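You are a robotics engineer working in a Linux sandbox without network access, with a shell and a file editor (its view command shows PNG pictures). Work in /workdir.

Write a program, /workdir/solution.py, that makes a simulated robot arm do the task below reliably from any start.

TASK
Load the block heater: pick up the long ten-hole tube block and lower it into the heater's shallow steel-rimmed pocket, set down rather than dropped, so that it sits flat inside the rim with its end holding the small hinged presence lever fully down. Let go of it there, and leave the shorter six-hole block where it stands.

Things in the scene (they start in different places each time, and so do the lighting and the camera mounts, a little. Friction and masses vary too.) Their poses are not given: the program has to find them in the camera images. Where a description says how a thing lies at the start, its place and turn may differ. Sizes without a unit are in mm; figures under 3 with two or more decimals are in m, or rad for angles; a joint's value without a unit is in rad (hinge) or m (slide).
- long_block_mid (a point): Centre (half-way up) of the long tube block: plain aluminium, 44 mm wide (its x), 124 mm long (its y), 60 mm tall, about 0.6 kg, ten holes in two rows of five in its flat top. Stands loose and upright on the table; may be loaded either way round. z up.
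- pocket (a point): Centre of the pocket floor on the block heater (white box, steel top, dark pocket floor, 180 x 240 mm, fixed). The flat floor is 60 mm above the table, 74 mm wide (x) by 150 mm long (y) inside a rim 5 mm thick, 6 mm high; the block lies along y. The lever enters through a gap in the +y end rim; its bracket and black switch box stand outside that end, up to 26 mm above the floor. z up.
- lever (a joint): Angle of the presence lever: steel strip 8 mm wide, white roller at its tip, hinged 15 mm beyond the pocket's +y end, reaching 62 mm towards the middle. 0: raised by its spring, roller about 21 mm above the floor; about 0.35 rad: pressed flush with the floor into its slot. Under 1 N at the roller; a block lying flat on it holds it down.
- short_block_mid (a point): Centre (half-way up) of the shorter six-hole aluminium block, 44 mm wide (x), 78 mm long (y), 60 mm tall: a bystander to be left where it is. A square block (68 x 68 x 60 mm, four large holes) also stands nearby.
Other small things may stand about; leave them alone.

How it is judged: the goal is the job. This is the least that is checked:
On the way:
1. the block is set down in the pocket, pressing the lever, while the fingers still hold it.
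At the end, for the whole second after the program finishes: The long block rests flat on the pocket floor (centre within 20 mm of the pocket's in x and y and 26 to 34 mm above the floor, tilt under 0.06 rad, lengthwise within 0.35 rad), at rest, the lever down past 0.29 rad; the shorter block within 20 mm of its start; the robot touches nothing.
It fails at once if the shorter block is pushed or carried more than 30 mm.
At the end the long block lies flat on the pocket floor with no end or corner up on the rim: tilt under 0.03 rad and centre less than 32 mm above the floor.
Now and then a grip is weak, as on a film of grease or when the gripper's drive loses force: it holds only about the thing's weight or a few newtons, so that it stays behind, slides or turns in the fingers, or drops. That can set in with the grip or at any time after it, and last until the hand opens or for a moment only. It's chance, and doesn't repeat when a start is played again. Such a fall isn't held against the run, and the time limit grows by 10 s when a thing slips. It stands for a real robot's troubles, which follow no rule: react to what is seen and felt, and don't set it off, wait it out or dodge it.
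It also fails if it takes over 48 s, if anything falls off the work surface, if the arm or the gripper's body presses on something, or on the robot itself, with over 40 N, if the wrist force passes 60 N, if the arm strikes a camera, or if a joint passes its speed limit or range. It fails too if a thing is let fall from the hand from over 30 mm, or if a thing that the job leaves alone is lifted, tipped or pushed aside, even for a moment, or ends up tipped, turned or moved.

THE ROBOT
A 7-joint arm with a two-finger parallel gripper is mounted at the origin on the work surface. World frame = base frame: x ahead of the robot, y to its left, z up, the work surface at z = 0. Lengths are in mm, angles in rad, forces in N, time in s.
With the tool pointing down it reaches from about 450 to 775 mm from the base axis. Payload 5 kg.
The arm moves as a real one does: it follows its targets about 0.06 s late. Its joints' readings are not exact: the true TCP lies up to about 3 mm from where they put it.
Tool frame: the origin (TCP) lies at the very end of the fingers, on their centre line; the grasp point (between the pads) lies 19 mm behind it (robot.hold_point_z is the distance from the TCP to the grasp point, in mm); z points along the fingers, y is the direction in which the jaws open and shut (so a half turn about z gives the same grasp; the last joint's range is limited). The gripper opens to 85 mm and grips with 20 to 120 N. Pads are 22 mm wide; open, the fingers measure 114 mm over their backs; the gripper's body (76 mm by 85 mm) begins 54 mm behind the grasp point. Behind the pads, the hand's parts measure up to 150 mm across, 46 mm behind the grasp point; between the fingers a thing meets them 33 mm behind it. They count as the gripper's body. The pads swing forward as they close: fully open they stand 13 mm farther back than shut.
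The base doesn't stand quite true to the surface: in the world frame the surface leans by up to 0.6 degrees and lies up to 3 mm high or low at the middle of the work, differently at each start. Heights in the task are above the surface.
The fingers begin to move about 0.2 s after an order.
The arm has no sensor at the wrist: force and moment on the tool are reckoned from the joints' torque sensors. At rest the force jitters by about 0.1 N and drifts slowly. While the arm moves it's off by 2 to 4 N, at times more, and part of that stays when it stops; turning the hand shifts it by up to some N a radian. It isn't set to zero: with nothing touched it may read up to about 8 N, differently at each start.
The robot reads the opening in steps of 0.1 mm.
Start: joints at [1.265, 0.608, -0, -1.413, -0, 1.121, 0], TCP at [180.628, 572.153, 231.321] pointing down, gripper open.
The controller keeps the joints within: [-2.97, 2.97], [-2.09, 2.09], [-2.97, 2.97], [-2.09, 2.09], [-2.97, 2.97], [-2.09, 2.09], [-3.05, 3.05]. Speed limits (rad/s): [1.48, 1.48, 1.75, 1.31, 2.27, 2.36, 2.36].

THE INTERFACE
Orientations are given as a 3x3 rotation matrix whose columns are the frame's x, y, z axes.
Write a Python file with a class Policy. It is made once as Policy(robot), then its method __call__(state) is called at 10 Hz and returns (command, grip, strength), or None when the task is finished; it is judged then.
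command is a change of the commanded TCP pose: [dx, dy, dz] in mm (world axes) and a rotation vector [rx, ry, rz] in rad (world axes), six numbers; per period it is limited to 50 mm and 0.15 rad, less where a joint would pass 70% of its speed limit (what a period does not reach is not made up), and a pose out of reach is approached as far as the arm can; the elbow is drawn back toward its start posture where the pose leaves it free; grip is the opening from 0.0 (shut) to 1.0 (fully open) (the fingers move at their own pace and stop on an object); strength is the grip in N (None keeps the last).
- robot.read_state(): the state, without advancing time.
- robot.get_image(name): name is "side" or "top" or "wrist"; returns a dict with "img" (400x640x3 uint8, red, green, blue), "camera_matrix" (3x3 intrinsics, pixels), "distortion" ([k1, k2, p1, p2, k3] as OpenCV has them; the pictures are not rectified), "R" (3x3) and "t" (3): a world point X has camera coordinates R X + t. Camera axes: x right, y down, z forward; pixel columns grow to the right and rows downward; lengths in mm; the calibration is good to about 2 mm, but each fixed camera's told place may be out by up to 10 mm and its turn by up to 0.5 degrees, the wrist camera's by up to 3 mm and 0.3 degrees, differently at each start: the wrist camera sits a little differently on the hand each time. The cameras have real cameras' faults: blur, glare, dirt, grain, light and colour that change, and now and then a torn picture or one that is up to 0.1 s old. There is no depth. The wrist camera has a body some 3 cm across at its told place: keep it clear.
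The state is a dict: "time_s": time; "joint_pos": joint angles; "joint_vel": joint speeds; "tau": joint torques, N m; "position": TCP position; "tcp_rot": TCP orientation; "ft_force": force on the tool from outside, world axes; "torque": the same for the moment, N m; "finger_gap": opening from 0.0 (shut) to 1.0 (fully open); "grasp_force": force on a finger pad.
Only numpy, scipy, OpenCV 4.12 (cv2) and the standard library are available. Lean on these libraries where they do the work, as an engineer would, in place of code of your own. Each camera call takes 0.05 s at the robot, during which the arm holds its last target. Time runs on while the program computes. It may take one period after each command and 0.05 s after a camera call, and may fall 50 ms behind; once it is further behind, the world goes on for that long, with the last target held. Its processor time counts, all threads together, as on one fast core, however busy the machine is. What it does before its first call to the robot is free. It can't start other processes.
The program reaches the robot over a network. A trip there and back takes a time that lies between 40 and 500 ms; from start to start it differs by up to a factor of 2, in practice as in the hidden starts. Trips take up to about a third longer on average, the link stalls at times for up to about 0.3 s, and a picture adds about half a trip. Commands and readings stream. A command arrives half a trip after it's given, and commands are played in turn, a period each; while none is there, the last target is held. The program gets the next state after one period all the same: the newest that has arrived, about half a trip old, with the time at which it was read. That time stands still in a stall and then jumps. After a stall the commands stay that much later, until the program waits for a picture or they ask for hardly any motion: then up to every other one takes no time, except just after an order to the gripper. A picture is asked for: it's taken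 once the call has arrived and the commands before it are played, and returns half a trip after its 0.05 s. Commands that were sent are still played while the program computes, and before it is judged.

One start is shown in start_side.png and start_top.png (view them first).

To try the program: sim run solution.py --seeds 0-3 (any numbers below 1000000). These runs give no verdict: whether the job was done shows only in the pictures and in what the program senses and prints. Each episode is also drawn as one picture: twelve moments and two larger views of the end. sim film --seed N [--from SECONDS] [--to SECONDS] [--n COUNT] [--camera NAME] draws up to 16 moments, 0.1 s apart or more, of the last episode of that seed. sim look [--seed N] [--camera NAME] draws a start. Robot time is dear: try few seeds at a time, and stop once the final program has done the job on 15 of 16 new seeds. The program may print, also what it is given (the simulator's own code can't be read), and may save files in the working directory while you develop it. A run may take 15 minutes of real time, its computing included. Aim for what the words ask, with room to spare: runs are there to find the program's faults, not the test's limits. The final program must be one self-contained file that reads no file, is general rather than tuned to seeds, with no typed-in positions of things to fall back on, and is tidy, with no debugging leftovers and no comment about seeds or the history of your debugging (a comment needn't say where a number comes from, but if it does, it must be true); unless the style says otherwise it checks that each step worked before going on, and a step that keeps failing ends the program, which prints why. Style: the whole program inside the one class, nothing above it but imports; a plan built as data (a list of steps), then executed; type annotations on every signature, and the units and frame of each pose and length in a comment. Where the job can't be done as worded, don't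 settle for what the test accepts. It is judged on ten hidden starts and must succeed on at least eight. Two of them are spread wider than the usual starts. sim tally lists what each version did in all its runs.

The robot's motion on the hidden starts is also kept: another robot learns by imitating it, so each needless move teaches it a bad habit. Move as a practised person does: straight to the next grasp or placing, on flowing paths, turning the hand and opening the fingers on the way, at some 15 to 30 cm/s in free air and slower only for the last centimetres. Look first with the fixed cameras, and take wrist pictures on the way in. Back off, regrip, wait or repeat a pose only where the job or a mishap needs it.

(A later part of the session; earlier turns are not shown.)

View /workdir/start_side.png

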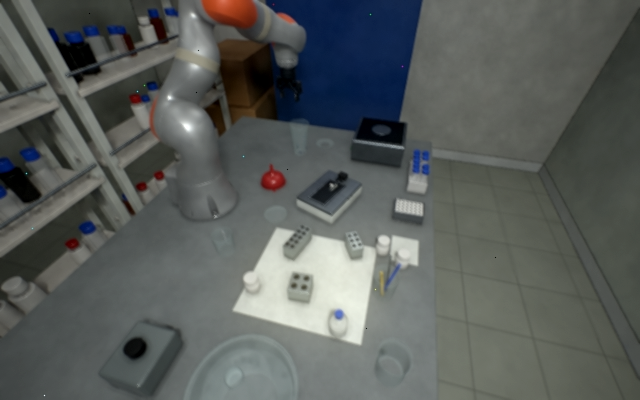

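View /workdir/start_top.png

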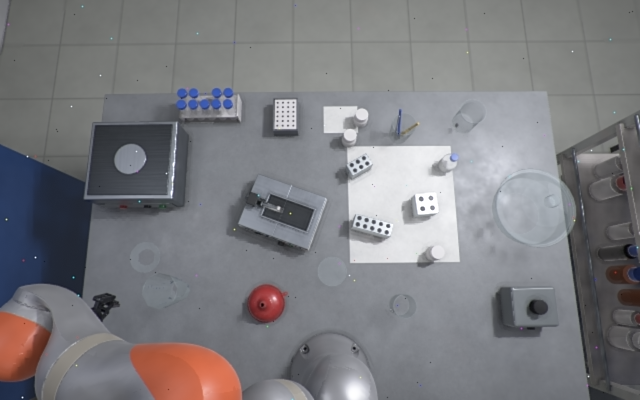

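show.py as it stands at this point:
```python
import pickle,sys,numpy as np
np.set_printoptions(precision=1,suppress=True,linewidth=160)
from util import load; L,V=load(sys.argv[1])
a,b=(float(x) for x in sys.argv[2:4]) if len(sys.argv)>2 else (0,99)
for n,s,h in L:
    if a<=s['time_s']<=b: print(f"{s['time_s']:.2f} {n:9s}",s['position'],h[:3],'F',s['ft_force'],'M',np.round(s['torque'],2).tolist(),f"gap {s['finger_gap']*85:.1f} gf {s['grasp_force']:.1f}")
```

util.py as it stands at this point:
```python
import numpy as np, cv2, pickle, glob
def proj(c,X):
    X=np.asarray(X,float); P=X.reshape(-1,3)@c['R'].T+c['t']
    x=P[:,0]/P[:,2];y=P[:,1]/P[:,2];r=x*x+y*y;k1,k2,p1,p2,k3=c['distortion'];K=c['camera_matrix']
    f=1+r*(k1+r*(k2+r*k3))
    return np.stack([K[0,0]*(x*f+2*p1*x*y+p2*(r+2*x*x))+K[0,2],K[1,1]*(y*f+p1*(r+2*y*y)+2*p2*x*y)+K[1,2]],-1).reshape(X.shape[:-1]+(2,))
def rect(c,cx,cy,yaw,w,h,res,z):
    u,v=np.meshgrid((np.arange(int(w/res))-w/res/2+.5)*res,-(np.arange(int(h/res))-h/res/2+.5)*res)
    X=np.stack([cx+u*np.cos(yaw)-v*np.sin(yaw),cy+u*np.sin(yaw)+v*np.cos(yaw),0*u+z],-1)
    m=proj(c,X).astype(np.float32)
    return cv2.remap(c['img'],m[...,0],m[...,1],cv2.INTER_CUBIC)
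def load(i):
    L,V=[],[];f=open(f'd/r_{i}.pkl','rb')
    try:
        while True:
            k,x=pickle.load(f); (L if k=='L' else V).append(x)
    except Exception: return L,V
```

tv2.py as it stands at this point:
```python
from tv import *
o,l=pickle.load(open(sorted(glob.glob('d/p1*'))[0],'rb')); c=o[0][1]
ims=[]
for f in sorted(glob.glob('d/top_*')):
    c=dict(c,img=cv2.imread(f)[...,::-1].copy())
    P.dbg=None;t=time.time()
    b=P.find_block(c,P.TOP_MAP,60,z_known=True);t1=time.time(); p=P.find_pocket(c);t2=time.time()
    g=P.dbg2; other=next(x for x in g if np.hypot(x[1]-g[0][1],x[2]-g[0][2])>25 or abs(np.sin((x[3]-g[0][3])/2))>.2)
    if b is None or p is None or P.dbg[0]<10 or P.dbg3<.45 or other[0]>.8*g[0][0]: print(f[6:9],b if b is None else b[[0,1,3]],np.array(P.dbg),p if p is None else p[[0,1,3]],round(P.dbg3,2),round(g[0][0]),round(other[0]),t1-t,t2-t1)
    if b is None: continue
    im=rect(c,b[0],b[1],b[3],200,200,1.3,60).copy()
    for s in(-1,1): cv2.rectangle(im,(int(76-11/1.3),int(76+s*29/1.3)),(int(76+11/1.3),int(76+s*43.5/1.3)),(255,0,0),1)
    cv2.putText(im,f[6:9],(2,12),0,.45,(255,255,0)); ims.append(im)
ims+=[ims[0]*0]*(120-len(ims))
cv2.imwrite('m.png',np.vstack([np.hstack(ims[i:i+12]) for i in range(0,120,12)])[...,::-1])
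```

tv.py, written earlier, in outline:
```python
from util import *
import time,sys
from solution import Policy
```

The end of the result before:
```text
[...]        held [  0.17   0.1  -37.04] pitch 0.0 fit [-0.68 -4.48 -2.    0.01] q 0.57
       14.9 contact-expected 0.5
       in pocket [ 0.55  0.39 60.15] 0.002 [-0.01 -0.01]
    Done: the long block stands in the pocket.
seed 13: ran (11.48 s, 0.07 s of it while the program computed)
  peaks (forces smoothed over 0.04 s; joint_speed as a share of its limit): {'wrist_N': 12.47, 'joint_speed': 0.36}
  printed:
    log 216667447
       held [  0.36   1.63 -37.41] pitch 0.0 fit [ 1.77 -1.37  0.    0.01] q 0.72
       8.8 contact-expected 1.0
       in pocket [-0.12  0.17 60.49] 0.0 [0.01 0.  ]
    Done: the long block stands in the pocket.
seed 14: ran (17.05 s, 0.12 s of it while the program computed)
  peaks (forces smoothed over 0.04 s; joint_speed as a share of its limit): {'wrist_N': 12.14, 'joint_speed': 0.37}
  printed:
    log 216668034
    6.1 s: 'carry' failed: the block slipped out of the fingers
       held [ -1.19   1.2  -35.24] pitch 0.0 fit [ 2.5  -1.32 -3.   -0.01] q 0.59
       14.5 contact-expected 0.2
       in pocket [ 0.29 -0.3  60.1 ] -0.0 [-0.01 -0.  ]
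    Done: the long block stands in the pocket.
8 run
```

```bash
cd /workdir; python show.py 216666666 4.5 9; echo; python show.py 216668034 4.5 8; sim film --seed 14 --from 5 --to 7 --n 12 --camera wrist
```

```text
4.53 descend   [ 395.3 -233.7  114.8] [ 395.9 -237.9   96.4] F [2.  6.9 1.6] M [-1.43, 0.57, 0.4] gap 58.0 gf 0.0
4.63 descend   [ 395.6 -235.   109.8] [ 396.2 -240.2   81.9] F [1.4 6.7 0.9] M [-1.54, 0.51, 0.47] gap 58.0 gf 0.0
4.73 descend   [ 396.  -237.4   98.8] [ 396.3 -240.5   67.3] F [ 2.2  6.8 -0.4] M [-1.71, 0.66, 0.44] gap 58.0 gf 0.0
4.83 descend   [ 396.3 -239.8   84.7] [ 396.3 -240.5   52.6] F [ 1.8  4.5 -0.6] M [-1.29, 0.5, 0.32] gap 58.0 gf 0.0
4.93 descend   [ 396.3 -240.5   70.1] [ 396.3 -240.5   38.4] F [ 1.1  5.1 -0.2] M [-1.18, 0.29, 0.42] gap 58.0 gf 0.0
5.03 descend   [ 396.3 -240.6   55.4] [ 396.3 -240.5   29. ] F [ 1.5  5.3 -0.2] M [-1.19, 0.39, 0.37] gap 58.0 gf 0.0
5.13 descend   [ 396.3 -240.6   41.1] [ 396.3 -240.5   25.8] F [ 2.   5.1 -2.3] M [-1.21, 0.49, 0.3] gap 58.0 gf 0.0
5.23 grip      [ 396.2 -240.5   30.8] [ 396.3 -240.5   25.8] F [ 1.6  5.6 -2.3] M [-1.27, 0.39, 0.41] gap 58.0 gf 0.0
5.33 grip      [ 396.2 -240.5   26.3] [ 396.3 -240.5   25.8] F [ 1.7  5.5 -1.7] M [-1.33, 0.42, 0.4] gap 58.0 gf 0.0
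5.43 grip      [ 396.2 -240.5   25.7] [ 396.3 -240.5   25.8] F [ 1.7  5.4 -0.2] M [-1.25, 0.42, 0.36] gap 58.0 gf 0.0
5.53 grip      [ 396.2 -240.6   25.8] [ 396.3 -240.5   25.8] F [ 1.8  5.4 -0.6] M [-1.26, 0.44, 0.35] gap 54.5 gf 0.0
5.63 carry     [ 396.4 -240.6   25.8] [ 396.3 -240.5   32.3] F [1.6 5.6 5.5] M [-1.37, 0.52, 0.34] gap 43.5 gf 23.0
5.73 carry     [ 396.4 -240.5   26. ] [ 396.3 -240.5   45. ] F [ 2.9  4.8 -8.4] M [-1.38, 0.37, 0.36] gap 43.5 gf 23.5
5.83 carry     [ 396.1 -240.4   31. ] [ 396.3 -240.5   63.9] F [ 1.7  4.7 -7.6] M [-1.31, 0.54, 0.31] gap 43.5 gf 23.0
5.93 carry     [ 396.1 -240.4   42.3] [ 396.3 -240.5   86.5] F [ 3.2  4.9 -4.8] M [-1.47, 0.6, 0.3] gap 43.4 gf 22.9
6.03 carry     [ 396.2 -240.4   58.6] [ 396.3 -240.5  103.7] F [ 2.9  6.2 -6.1] M [-1.54, 0.78, 0.28] gap 42.4 gf 22.4
6.13 search    [ 396.3 -240.5   80.2] [ 396.3 -240.5  103.7] F [2.6 6.3 0.3] M [-1.48, 0.77, 0.27] gap 27.1 gf 0.0
6.23 search    [ 396.4 -240.6   99. ] [ 396.3 -240.5  103.7] F [0.9 5.6 2.2] M [-1.25, 0.64, 0.28] gap 11.0 gf 0.0
6.33 search    [ 396.6 -240.7  104.1] [ 396.3 -240.5  103.7] F [ 2.   4.5 -1.5] M [-1.3, 0.65, 0.21] gap 0.1 gf 0.0
6.43 search    [ 396.4 -240.6  103.8] [ 396.3 -240.5  103.7] F [ 2.4  4.5 -1.9] M [-1.25, 0.74, 0.13] gap 2.5 gf 0.0
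6.53 search    [ 396.3 -240.5  103.8] [ 396.3 -240.5  103.7] F [ 2.3  4.5 -1.7] M [-1.23, 0.72, 0.15] gap 16.9 gf 0.0
6.63 search    [ 396.3 -240.5  103.8] [ 396.3 -240.5  103.7] F [ 2.4  4.4 -1.6] M [-1.23, 0.74, 0.15] gap 31.9 gf 0.0
6.73 search    [ 396.3 -240.5  103.7] [ 396.3 -240.5  103.7] F [ 2.4  4.3 -1.6] M [-1.22, 0.74, 0.13] gap 46.8 gf 0.0
6.83 search    [ 396.3 -240.5  103.7] [ 396.3 -240.5  110. ] F [ 2.4  4.3 -1.6] M [-1.2, 0.76, 0.13] gap 57.8 gf 0.0
6.93 search    [ 396.2 -240.5  103.8] [ 396.3 -240.5  122. ] F [ 2.7  4.1 -2.9] M [-1.22, 0.75, 0.13] gap 58.0 gf 0.0
7.03 search    [ 396.2 -240.5  108.2] [ 396.3 -240.5  139.9] F [ 3.5  4.5 -3. ] M [-1.34, 0.88, 0.09] gap 58.0 gf 0.0
7.13 search    [ 396.2 -240.5  118.6] [ 396.3 -240.5  163.1] F [ 3.   4.6 -2.8] M [-1.29, 0.81, 0.11] gap 58.0 gf 0.0
7.23 search    [ 396.3 -240.5  134.9] [ 396.3 -240.5  183.5] F [ 1.9  4.9 -2.4] M [-1.32, 0.53, 0.31] gap 58.0 gf 0.0
7.33 search    [ 396.3 -240.5  156.6] [ 396.3 -240.5  198.2] F [ 0.5  4.9 -0.6] M [-1.22, 0.32, 0.43] gap 58.0 gf 0.0
7.43 search    [ 396.4 -240.6  178. ] [ 396.3 -240.5  207. ] F [1.8 4.6 0.2] M [-1.13, 0.59, 0.23] gap 58.0 gf 0.0
7.53 search    [ 396.4 -240.6  194.3] [ 396.3 -240.5  210. ] F [1.3 4.7 0.3] M [-1.12, 0.46, 0.29] gap 58.0 gf 0.0
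7.63 approach  [ 396.4 -240.6  204.7] [ 396.2 -240.5  203.8] F [1.8 4.4 0.4] M [-1.07, 0.6, 0.18] gap 58.0 gf 0.0
7.89 approach  [ 396.4 -240.6  209.9] [ 396.1 -240.4  191.9] F [2.  4.5 0.8] M [-1.16, 0.58, 0.2] gap 58.0 gf 0.0
7.99 approach  [ 396.3 -240.5  205. ] [ 396.  -240.3  174.1] F [1.8 4.5 2.3] M [-0.99, 0.41, 0.24] gap 58.0 gf 0.0
8.09 approach  [ 396.3 -240.5  194.1] [ 395.9 -240.2  152.1] F [1.4 4.8 2.1] M [-1.08, 0.39, 0.29] gap 58.0 gf 0.0
8.19 approach  [ 396.2 -240.4  177.8] [ 395.7 -240.1  134.4] F [ 1.5  5.6 -2.7] M [-1.11, 0.72, 0.18] gap 58.0 gf 0.0
8.29 approach  [ 396.1 -240.4  158.2] [ 395.6 -240.1  122.4] F [ 1.5  4.8 -1.1] M [-1.18, 0.32, 0.38] gap 58.0 gf 0.0
8.39 approach  [ 395.8 -240.2  139.2] [ 395.6 -240.   116.2] F [ 2.5  4.5 -2. ] M [-1.18, 0.53, 0.26] gap 58.0 gf 0.0
8.49 descend   [ 395.6 -240.   125.6] [ 395.7 -240.1  109.7] F [ 2.6  5.4 -2.7] M [-1.47, 0.68, 0.31] gap 58.0 gf 0.0
8.75 descend   [ 395.6 -240.   116. ] [ 395.9 -240.1   96.9] F [2.2 6.5 1.6] M [-1.47, 0.57, 0.41] gap 58.0 gf 0.0
8.85 descend   [ 395.8 -240.1  110.8] [ 396.1 -240.2   82.2] F [0.9 5.9 1.7] M [-1.37, 0.29, 0.51] gap 58.0 gf 0.0
8.95 descend   [ 396.  -240.2   99.4] [ 396.1 -240.2   67.5] F [1.5 6.4 0.5] M [-1.48, 0.4, 0.5] gap 58.0 gf 0.0

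4.54 descend   [ 549.1 -219.9  114.4] [ 547.5 -224.8   96.3] F [2.8 2.9 2.9] M [0.01, 0.1, -0.2] gap 58.0 gf 0.0
4.64 descend   [ 548.7 -221.7  108.5] [ 546.6 -227.6   81.8] F [2.8 3.  2.4] M [-0.05, 0.1, -0.2] gap 58.0 gf 0.0
4.74 descend   [ 547.6 -224.6   97.1] [ 546.5 -228.1   67.1] F [2.2 2.9 1.3] M [-0.12, 0.11, -0.17] gap 58.0 gf 0.0
4.84 descend   [ 546.8 -227.3   83.4] [ 546.5 -228.1   52.3] F [ 2.4  1.2 -0.5] M [-0.19, 0.15, -0.23] gap 58.0 gf 0.0
4.94 descend   [ 546.5 -228.1   68.7] [ 546.5 -228.1   37.8] F [ 2.7  2.2 -0.3] M [-0.14, 0.15, -0.24] gap 58.0 gf 0.0
5.04 descend   [ 546.5 -228.2   53.9] [ 546.5 -228.1   28.3] F [2.  2.3 0.8] M [0.01, 0.08, -0.14] gap 58.0 gf 0.0
5.14 descend   [ 546.4 -228.1   39.6] [ 546.5 -228.1   25. ] F [ 2.6  2.7 -2. ] M [-0.11, 0.12, -0.2] gap 58.0 gf 0.0
5.24 grip      [ 546.3 -228.1   29.5] [ 546.5 -228.1   25. ] F [ 2.4  2.4 -2.5] M [-0.11, 0.12, -0.2] gap 58.0 gf 0.0
5.34 grip      [ 546.3 -228.1   25.3] [ 546.5 -228.1   25. ] F [ 2.6  2.1 -2.3] M [-0.17, 0.13, -0.23] gap 58.0 gf 0.0
5.44 grip      [ 546.4 -228.1   24.9] [ 546.5 -228.1   25. ] F [ 2.6  1.8 -0.9] M [-0.17, 0.13, -0.22] gap 58.0 gf 0.0
5.54 grip      [ 546.4 -228.1   25. ] [ 546.5 -228.1   25. ] F [ 2.7  1.7 -1.2] M [-0.19, 0.14, -0.23] gap 53.3 gf 0.0
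5.64 carry     [ 546.6 -228.2   25.1] [ 546.5 -228.1   31.5] F [ 2.2  2.  -0.3] M [-0.36, 0.36, -0.21] gap 43.5 gf 22.9
5.74 carry     [ 546.5 -228.1   25.4] [ 546.5 -228.1   44. ] F [  3.    1.6 -12. ] M [-0.26, 0.1, -0.21] gap 43.5 gf 23.8
5.84 carry     [ 546.1 -228.    30.7] [ 546.5 -228.1   62.6] F [ 2.3  1.3 -7.8] M [-0.3, 0.19, -0.22] gap 43.5 gf 22.9
5.94 carry     [ 546.2 -228.    42.6] [ 546.5 -228.1   85.4] F [ 3.   1.6 -7.1] M [-0.14, 0.14, -0.27] gap 43.2 gf 22.8
6.04 carry     [ 546.3 -228.1   60.6] [ 546.5 -228.1  103.3] F [ 2.5  0.9 -2.8] M [-0.11, 0.18, -0.27] gap 40.6 gf 0.0
6.14 search    [ 546.5 -228.1   82.7] [ 546.5 -228.1  103.3] F [2.4 1.7 0.5] M [-0.22, 0.15, -0.21] gap 25.0 gf 0.0
6.24 search    [ 546.7 -228.2  100.8] [ 546.5 -228.1  103.3] F [2.7 2.7 6.2] M [-0.21, 0.12, -0.18] gap 9.0 gf 0.0
6.34 search    [ 546.7 -228.2  103.7] [ 546.5 -228.1  103.3] F [ 1.9  2.5 -0.6] M [-0.19, 0.1, -0.13] gap 0.0 gf 0.0
6.44 search    [ 546.5 -228.1  103.4] [ 546.5 -228.1  103.3] F [ 1.9  2.6 -0.8] M [-0.18, 0.11, -0.14] gap 4.6 gf 0.0
6.54 search    [ 546.5 -228.1  103.3] [ 546.5 -228.1  103.3] F [ 1.8  2.5 -0.7] M [-0.17, 0.11, -0.13] gap 19.5 gf 0.0
6.64 search    [ 546.5 -228.1  103.3] [ 546.5 -228.1  103.3] F [ 1.8  2.5 -0.6] M [-0.19, 0.11, -0.13] gap 34.4 gf 0.0
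6.74 search    [ 546.5 -228.1  103.3] [ 546.5 -228.1  103.3] F [ 1.9  2.5 -0.7] M [-0.18, 0.09, -0.14] gap 49.2 gf 0.0
6.84 search    [ 546.5 -228.1  103.3] [ 546.5 -228.1  109.5] F [ 1.8  2.5 -0.7] M [-0.18, 0.1, -0.14] gap 58.0 gf 0.0
6.94 search    [ 546.4 -228.1  103.5] [ 546.5 -228.1  121.6] F [ 1.6  2.4 -3.1] M [-0.18, 0.1, -0.12] gap 58.0 gf 0.0
7.04 search    [ 546.3 -228.1  109. ] [ 546.5 -228.1  139.6] F [ 1.7  2.6 -4. ] M [-0.28, 0.12, -0.12] gap 58.0 gf 0.0
7.14 search    [ 546.4 -228.1  120.4] [ 546.5 -228.1  162.9] F [ 1.2  1.5 -3.6] M [-0.19, 0.1, -0.1] gap 58.0 gf 0.0
7.24 search    [ 546.4 -228.1  137.7] [ 546.5 -228.1  183.4] F [ 2.   1.4 -3.4] M [-0.17, 0.15, -0.19] gap 58.0 gf 0.0
7.34 search    [ 546.5 -228.1  160.2] [ 546.5 -228.1  198.1] F [ 2.   1.7 -0.5] M [-0.22, 0.14, -0.18] gap 58.0 gf 0.0
7.44 search    [ 546.6 -228.2  181.1] [ 546.5 -228.1  207. ] F [1.4 1.7 0.1] M [-0.3, 0.11, -0.11] gap 58.0 gf 0.0
7.54 search    [ 546.6 -228.2  196.5] [ 546.5 -228.1  210. ] F [ 1.4  2.5 -0.2] M [-0.36, 0.12, -0.11] gap 58.0 gf 0.0
7.64 approach  [ 546.6 -228.2  206. ] [ 546.4 -228.2  203.8] F [ 1.1  2.  -0.2] M [-0.35, 0.11, -0.06] gap 58.0 gf 0.0
7.88 approach  [ 546.6 -228.1  209.6] [ 546.4 -228.4  191.9] F [ 1.5  1.9 -0.3] M [-0.32, 0.11, -0.09] gap 58.0 gf 0.0
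7.97 approach  [ 546.6 -228.3  203.7] [ 546.3 -228.6  174.3] F [2.3 2.2 0.3] M [-0.26, 0.14, -0.19] gap 58.0 gf 0.0
picture: /workdir/pics/part_1_14.png
```

View /workdir/pics/part_1_14.png

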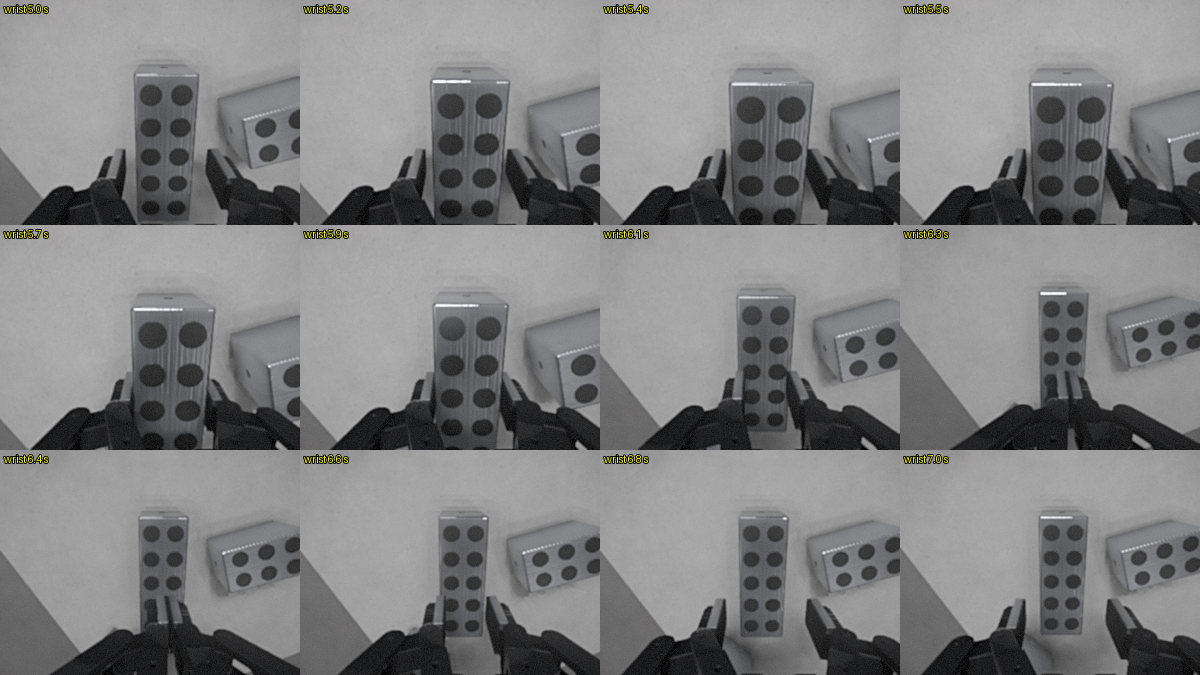

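```bash
cd /workdir; python - <<'E'
from util import *
o,l=pickle.load(open(sorted(glob.glob('d/p1*'))[1],'rb'))
def ray(c,uv):
    n=cv2.undistortPoints(np.array(uv,float).reshape(-1,1,2),c['camera_matrix'],c['distortion']).ravel()
    d=np.r_[n,1]@c['R']; return -c['R'].T@c['t'],d/np.linalg.norm(d)
def tri(*rs):
    A=sum(np.eye(3)-np.outer(d,d) for o,d in rs); b=sum((np.eye(3)-np.outer(d,d))@o for o,d in rs); return np.linalg.solve(A,b)
cv2.imwrite('m.png',np.vstack([cv2.resize(o[1][1]['img'][90:350,200:460],None,fx=4,fy=4,interpolation=cv2.INTER_CUBIC)])[...,::-1])
def blue(c,box):
    im=c['img'].astype(int);m=(im[...,2]-im[...,0]>50);x0,y0,x1,y1=box;yy,xx=np.nonzero(m[y0:y1,x0:x1]);return xx.mean()+x0,yy.mean()+y0
print(tri(ray(o[0][1],blue(o[0][1],(415,145,450,180))),ray(o[1][1],blue(o[1][1],(330,270,390,340)))))
c=o[1][1]; print(c['R'],c['t'])
E
for s in $(seq 220 339); do f=$(sim look --seed $s --camera top | sed 's/picture: //'); mv $f d/top_$s.png; done; sed -i '/^ims+=/,$d' tv2.py; python tv2.py
```

View /workdir/m.png

```text
[ 650.93668612 -348.73497067   96.91515496]
[[ 0.97084269  0.23964048  0.00607519]
 [ 0.15954744 -0.62703628 -0.76247631]
 [-0.17891082  0.74121383 -0.64698761]] [-515.55541523   -4.84456332 1265.45883673]
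116 [ 562.4  -325.94    2.87] [10.    0.19] [498.54 122.62   1.92] 0.37 348 248 0.031270503997802734 0.06258702278137207
150 [ 459.4  -314.88   -0.78] [10.    0.09] [436.65 343.03   1.39] 0.38 339 239 0.050533294677734375 0.0680232048034668
174 [ 356.35 -266.84    3.11] [10.    0.04] [522.95 284.33   1.47] 0.72 444 367 0.046581268310546875 0.0744779109954834
180 [ 662.88 -128.53    0.78] [10.    0.14] [601.29 148.89   1.4 ] 0.39 356 239 0.04621553421020508 0.08456039428710938
198 [ 533.89 -209.37    0.08] [10.    0.07] [504.5  133.5    1.58] 0.44 375 255 0.04029417037963867 0.07868838310241699
208 [ 539.07 -279.91    2.49] [10.    0.08] [521.5  341.     1.53] 0.44 339 244 0.04556751251220703 0.08658051490783691
211 [ 542.72 -155.94   -2.38] [10.    0.09] [531.66 127.23   1.62] 0.37 274 200 0.045198678970336914 0.08551859855651855
221 [ 522.77 -232.41   -2.83] [10.    0.08] [448.37  86.45   1.7 ] 0.65 413 337 0.05035853385925293 0.08296823501586914
239 [ 459.1  -246.91    1.97] [10.    0.23] [524.   229.09   1.45] 0.42 361 232 0.02949976921081543 0.060245513916015625
244 [ 524.5  -274.65   -2.73] [10.    0.06] [460.91 222.     1.66] 0.7 443 367 0.053040504455566406 0.09146881103515625
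267 [ 392.81 -422.97   -2.1 ] [10.    0.27] [480.58 264.09   1.11] 0.41 319 269 0.0571744441986084 0.10264110565185547
322 [ 419.53 -137.89    0.41] [10.    0.06] [576.13 183.68   1.34] 0.47 369 296 0.032073259353637695 0.05573534965515137
```

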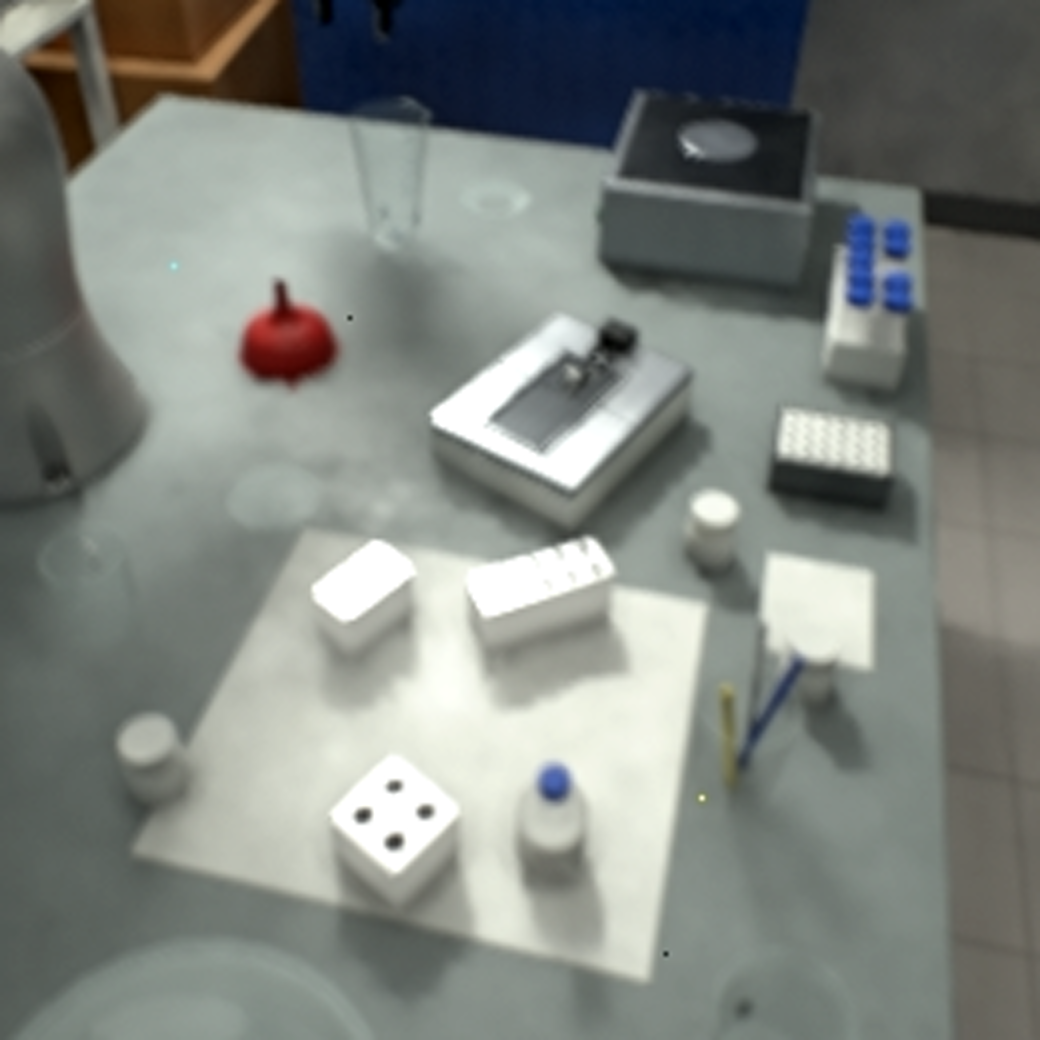

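```bash
cd /workdir; python - <<'E'
from tv import *
o,l=pickle.load(open(sorted(glob.glob('d/p1*'))[1],'rb'))
def ray(c,uv):
    n=cv2.undistortPoints(np.array(uv,float).reshape(-1,1,2),c['camera_matrix'],c['distortion']).ravel()
    d=np.r_[n,1]@c['R']; return -c['R'].T@c['t'],d/np.linalg.norm(d)
def tri(*rs):
    A=sum(np.eye(3)-np.outer(d,d) for o,d in rs); b=sum((np.eye(3)-np.outer(d,d))@o for o,d in rs); return np.linalg.solve(A,b)
c=o[0][1]
print('jar',tri(ray(c,(321,142.5)),ray(o[1][1],(200+714/4-.4,90+508/4-.4))),'square',tri(ray(c,(442.5,195.5)),ray(o[1][1],(200+395/4-.4,90+813/4-.4))))
R=[]
for f in sorted(glob.glob('d/top_*')):
    c=dict(c,img=cv2.imread(f)[...,::-1].copy()); b=P.find_block(c,P.TOP_MAP,60,z_known=True)
    im=c['img'].astype(int)[135:230,400:490]; k=cv2.blur((im[...,2]-im[...,0]).astype(np.float32),(7,7)); y,x=np.unravel_index(k.argmax(),k.shape)
    oo,d=ray(c,(x+400,y+135)); X=oo+d*(100-oo[2])/d[2]; q=(X-b[:3])@P.rotation(b); R.append((np.hypot(*q[:2]),abs(q[0]),abs(q[1]),int(f[6:9])))
print(np.array(sorted(R))[:10])
# pocket fit from poor priors
rng=np.random.default_rng(0); import os
for f in sorted(glob.glob('d/r_2166*')):
    L,V=load(f[4:-4])
    if not V: continue
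    w=V[0]; P.mount=(w[1]['R']@w[2]['position']+w[1]['t'],w[1]['R']@w[2]['tcp_rot'])
    n,v,st,h,b,p=[x for x in V if x[0]=='sight pocket'][0]
    blk=P.find_block(v,(*h[:2],240,240),h[2]+37,True); m=P.hidden_pixels(v,blk); ref,q=P.fit_pocket(v,p,P.LIFTS,m)
    e=[];bad=[]
    for i in range(8):
        g=ref+np.r_[rng.uniform(-8,8,2),rng.uniform(-5,5),rng.uniform(-.04,.04),0,0]; r,_=P.fit_pocket(v,g,P.LIFTS,m); e.append(abs(r-ref)[:4])
        a=rng.uniform(0,7);g=ref+np.r_[30*np.cos(a),30*np.sin(a),0,0,0,0]; bad.append(P.fit_pocket(v,g,P.LIFTS,m)[1])
    print(round(q,2),np.max(e,0),np.round(bad,2))
E
```

```text
jar [730.8   -5.34  66.4 ] square [ 542.74 -382.85   67.18]
[[ 89.89   3.53  89.82 318.  ]
 [ 91.04  47.8   77.49 143.  ]
 [103.15  17.41 101.67 147.  ]
 [110.7   25.77 107.65 115.  ]
 [113.18  22.44 110.93 126.  ]
 [113.31  94.34  62.75 184.  ]
 [115.5  109.01  38.18 111.  ]
 [116.4   76.55  87.69 302.  ]
 [116.57 104.37  51.91 307.  ]
 [117.36 116.56  13.63 130.  ]]
0.67 [0.51 0.37 0.59 0.  ] [0.29 0.26 0.16 0.3  0.35 0.34 0.27 0.25]
0.71 [0.4  0.64 0.95 0.01] [0.22 0.19 0.26 0.28 0.19 0.23 0.31 0.34]
0.62 [0.22 0.36 0.71 0.01] [0.22 0.24 0.16 0.24 0.35 0.25 0.16 0.12]
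0.7 [0.44 0.33 1.9  0.01] [0.13 0.14 0.17 0.25 0.2  0.14 0.1  0.31]
0.57 [0.79 0.39 0.73 0.01] [0.09 0.08 0.25 0.16 0.34 0.38 0.26 0.4 ]
0.63 [0.55 0.44 0.93 0.01] [0.41 0.17 0.23 0.21 0.29 0.19 0.27 0.26]
0.72 [1.32 0.38 1.24 0.01] [0.28 0.28 0.23 0.21 0.27 0.31 0.26 0.28]
0.59 [0.55 0.5  1.76 0.01] [0.14 0.23 0.26 0.16 0.17 0.24 0.11 0.13]
```

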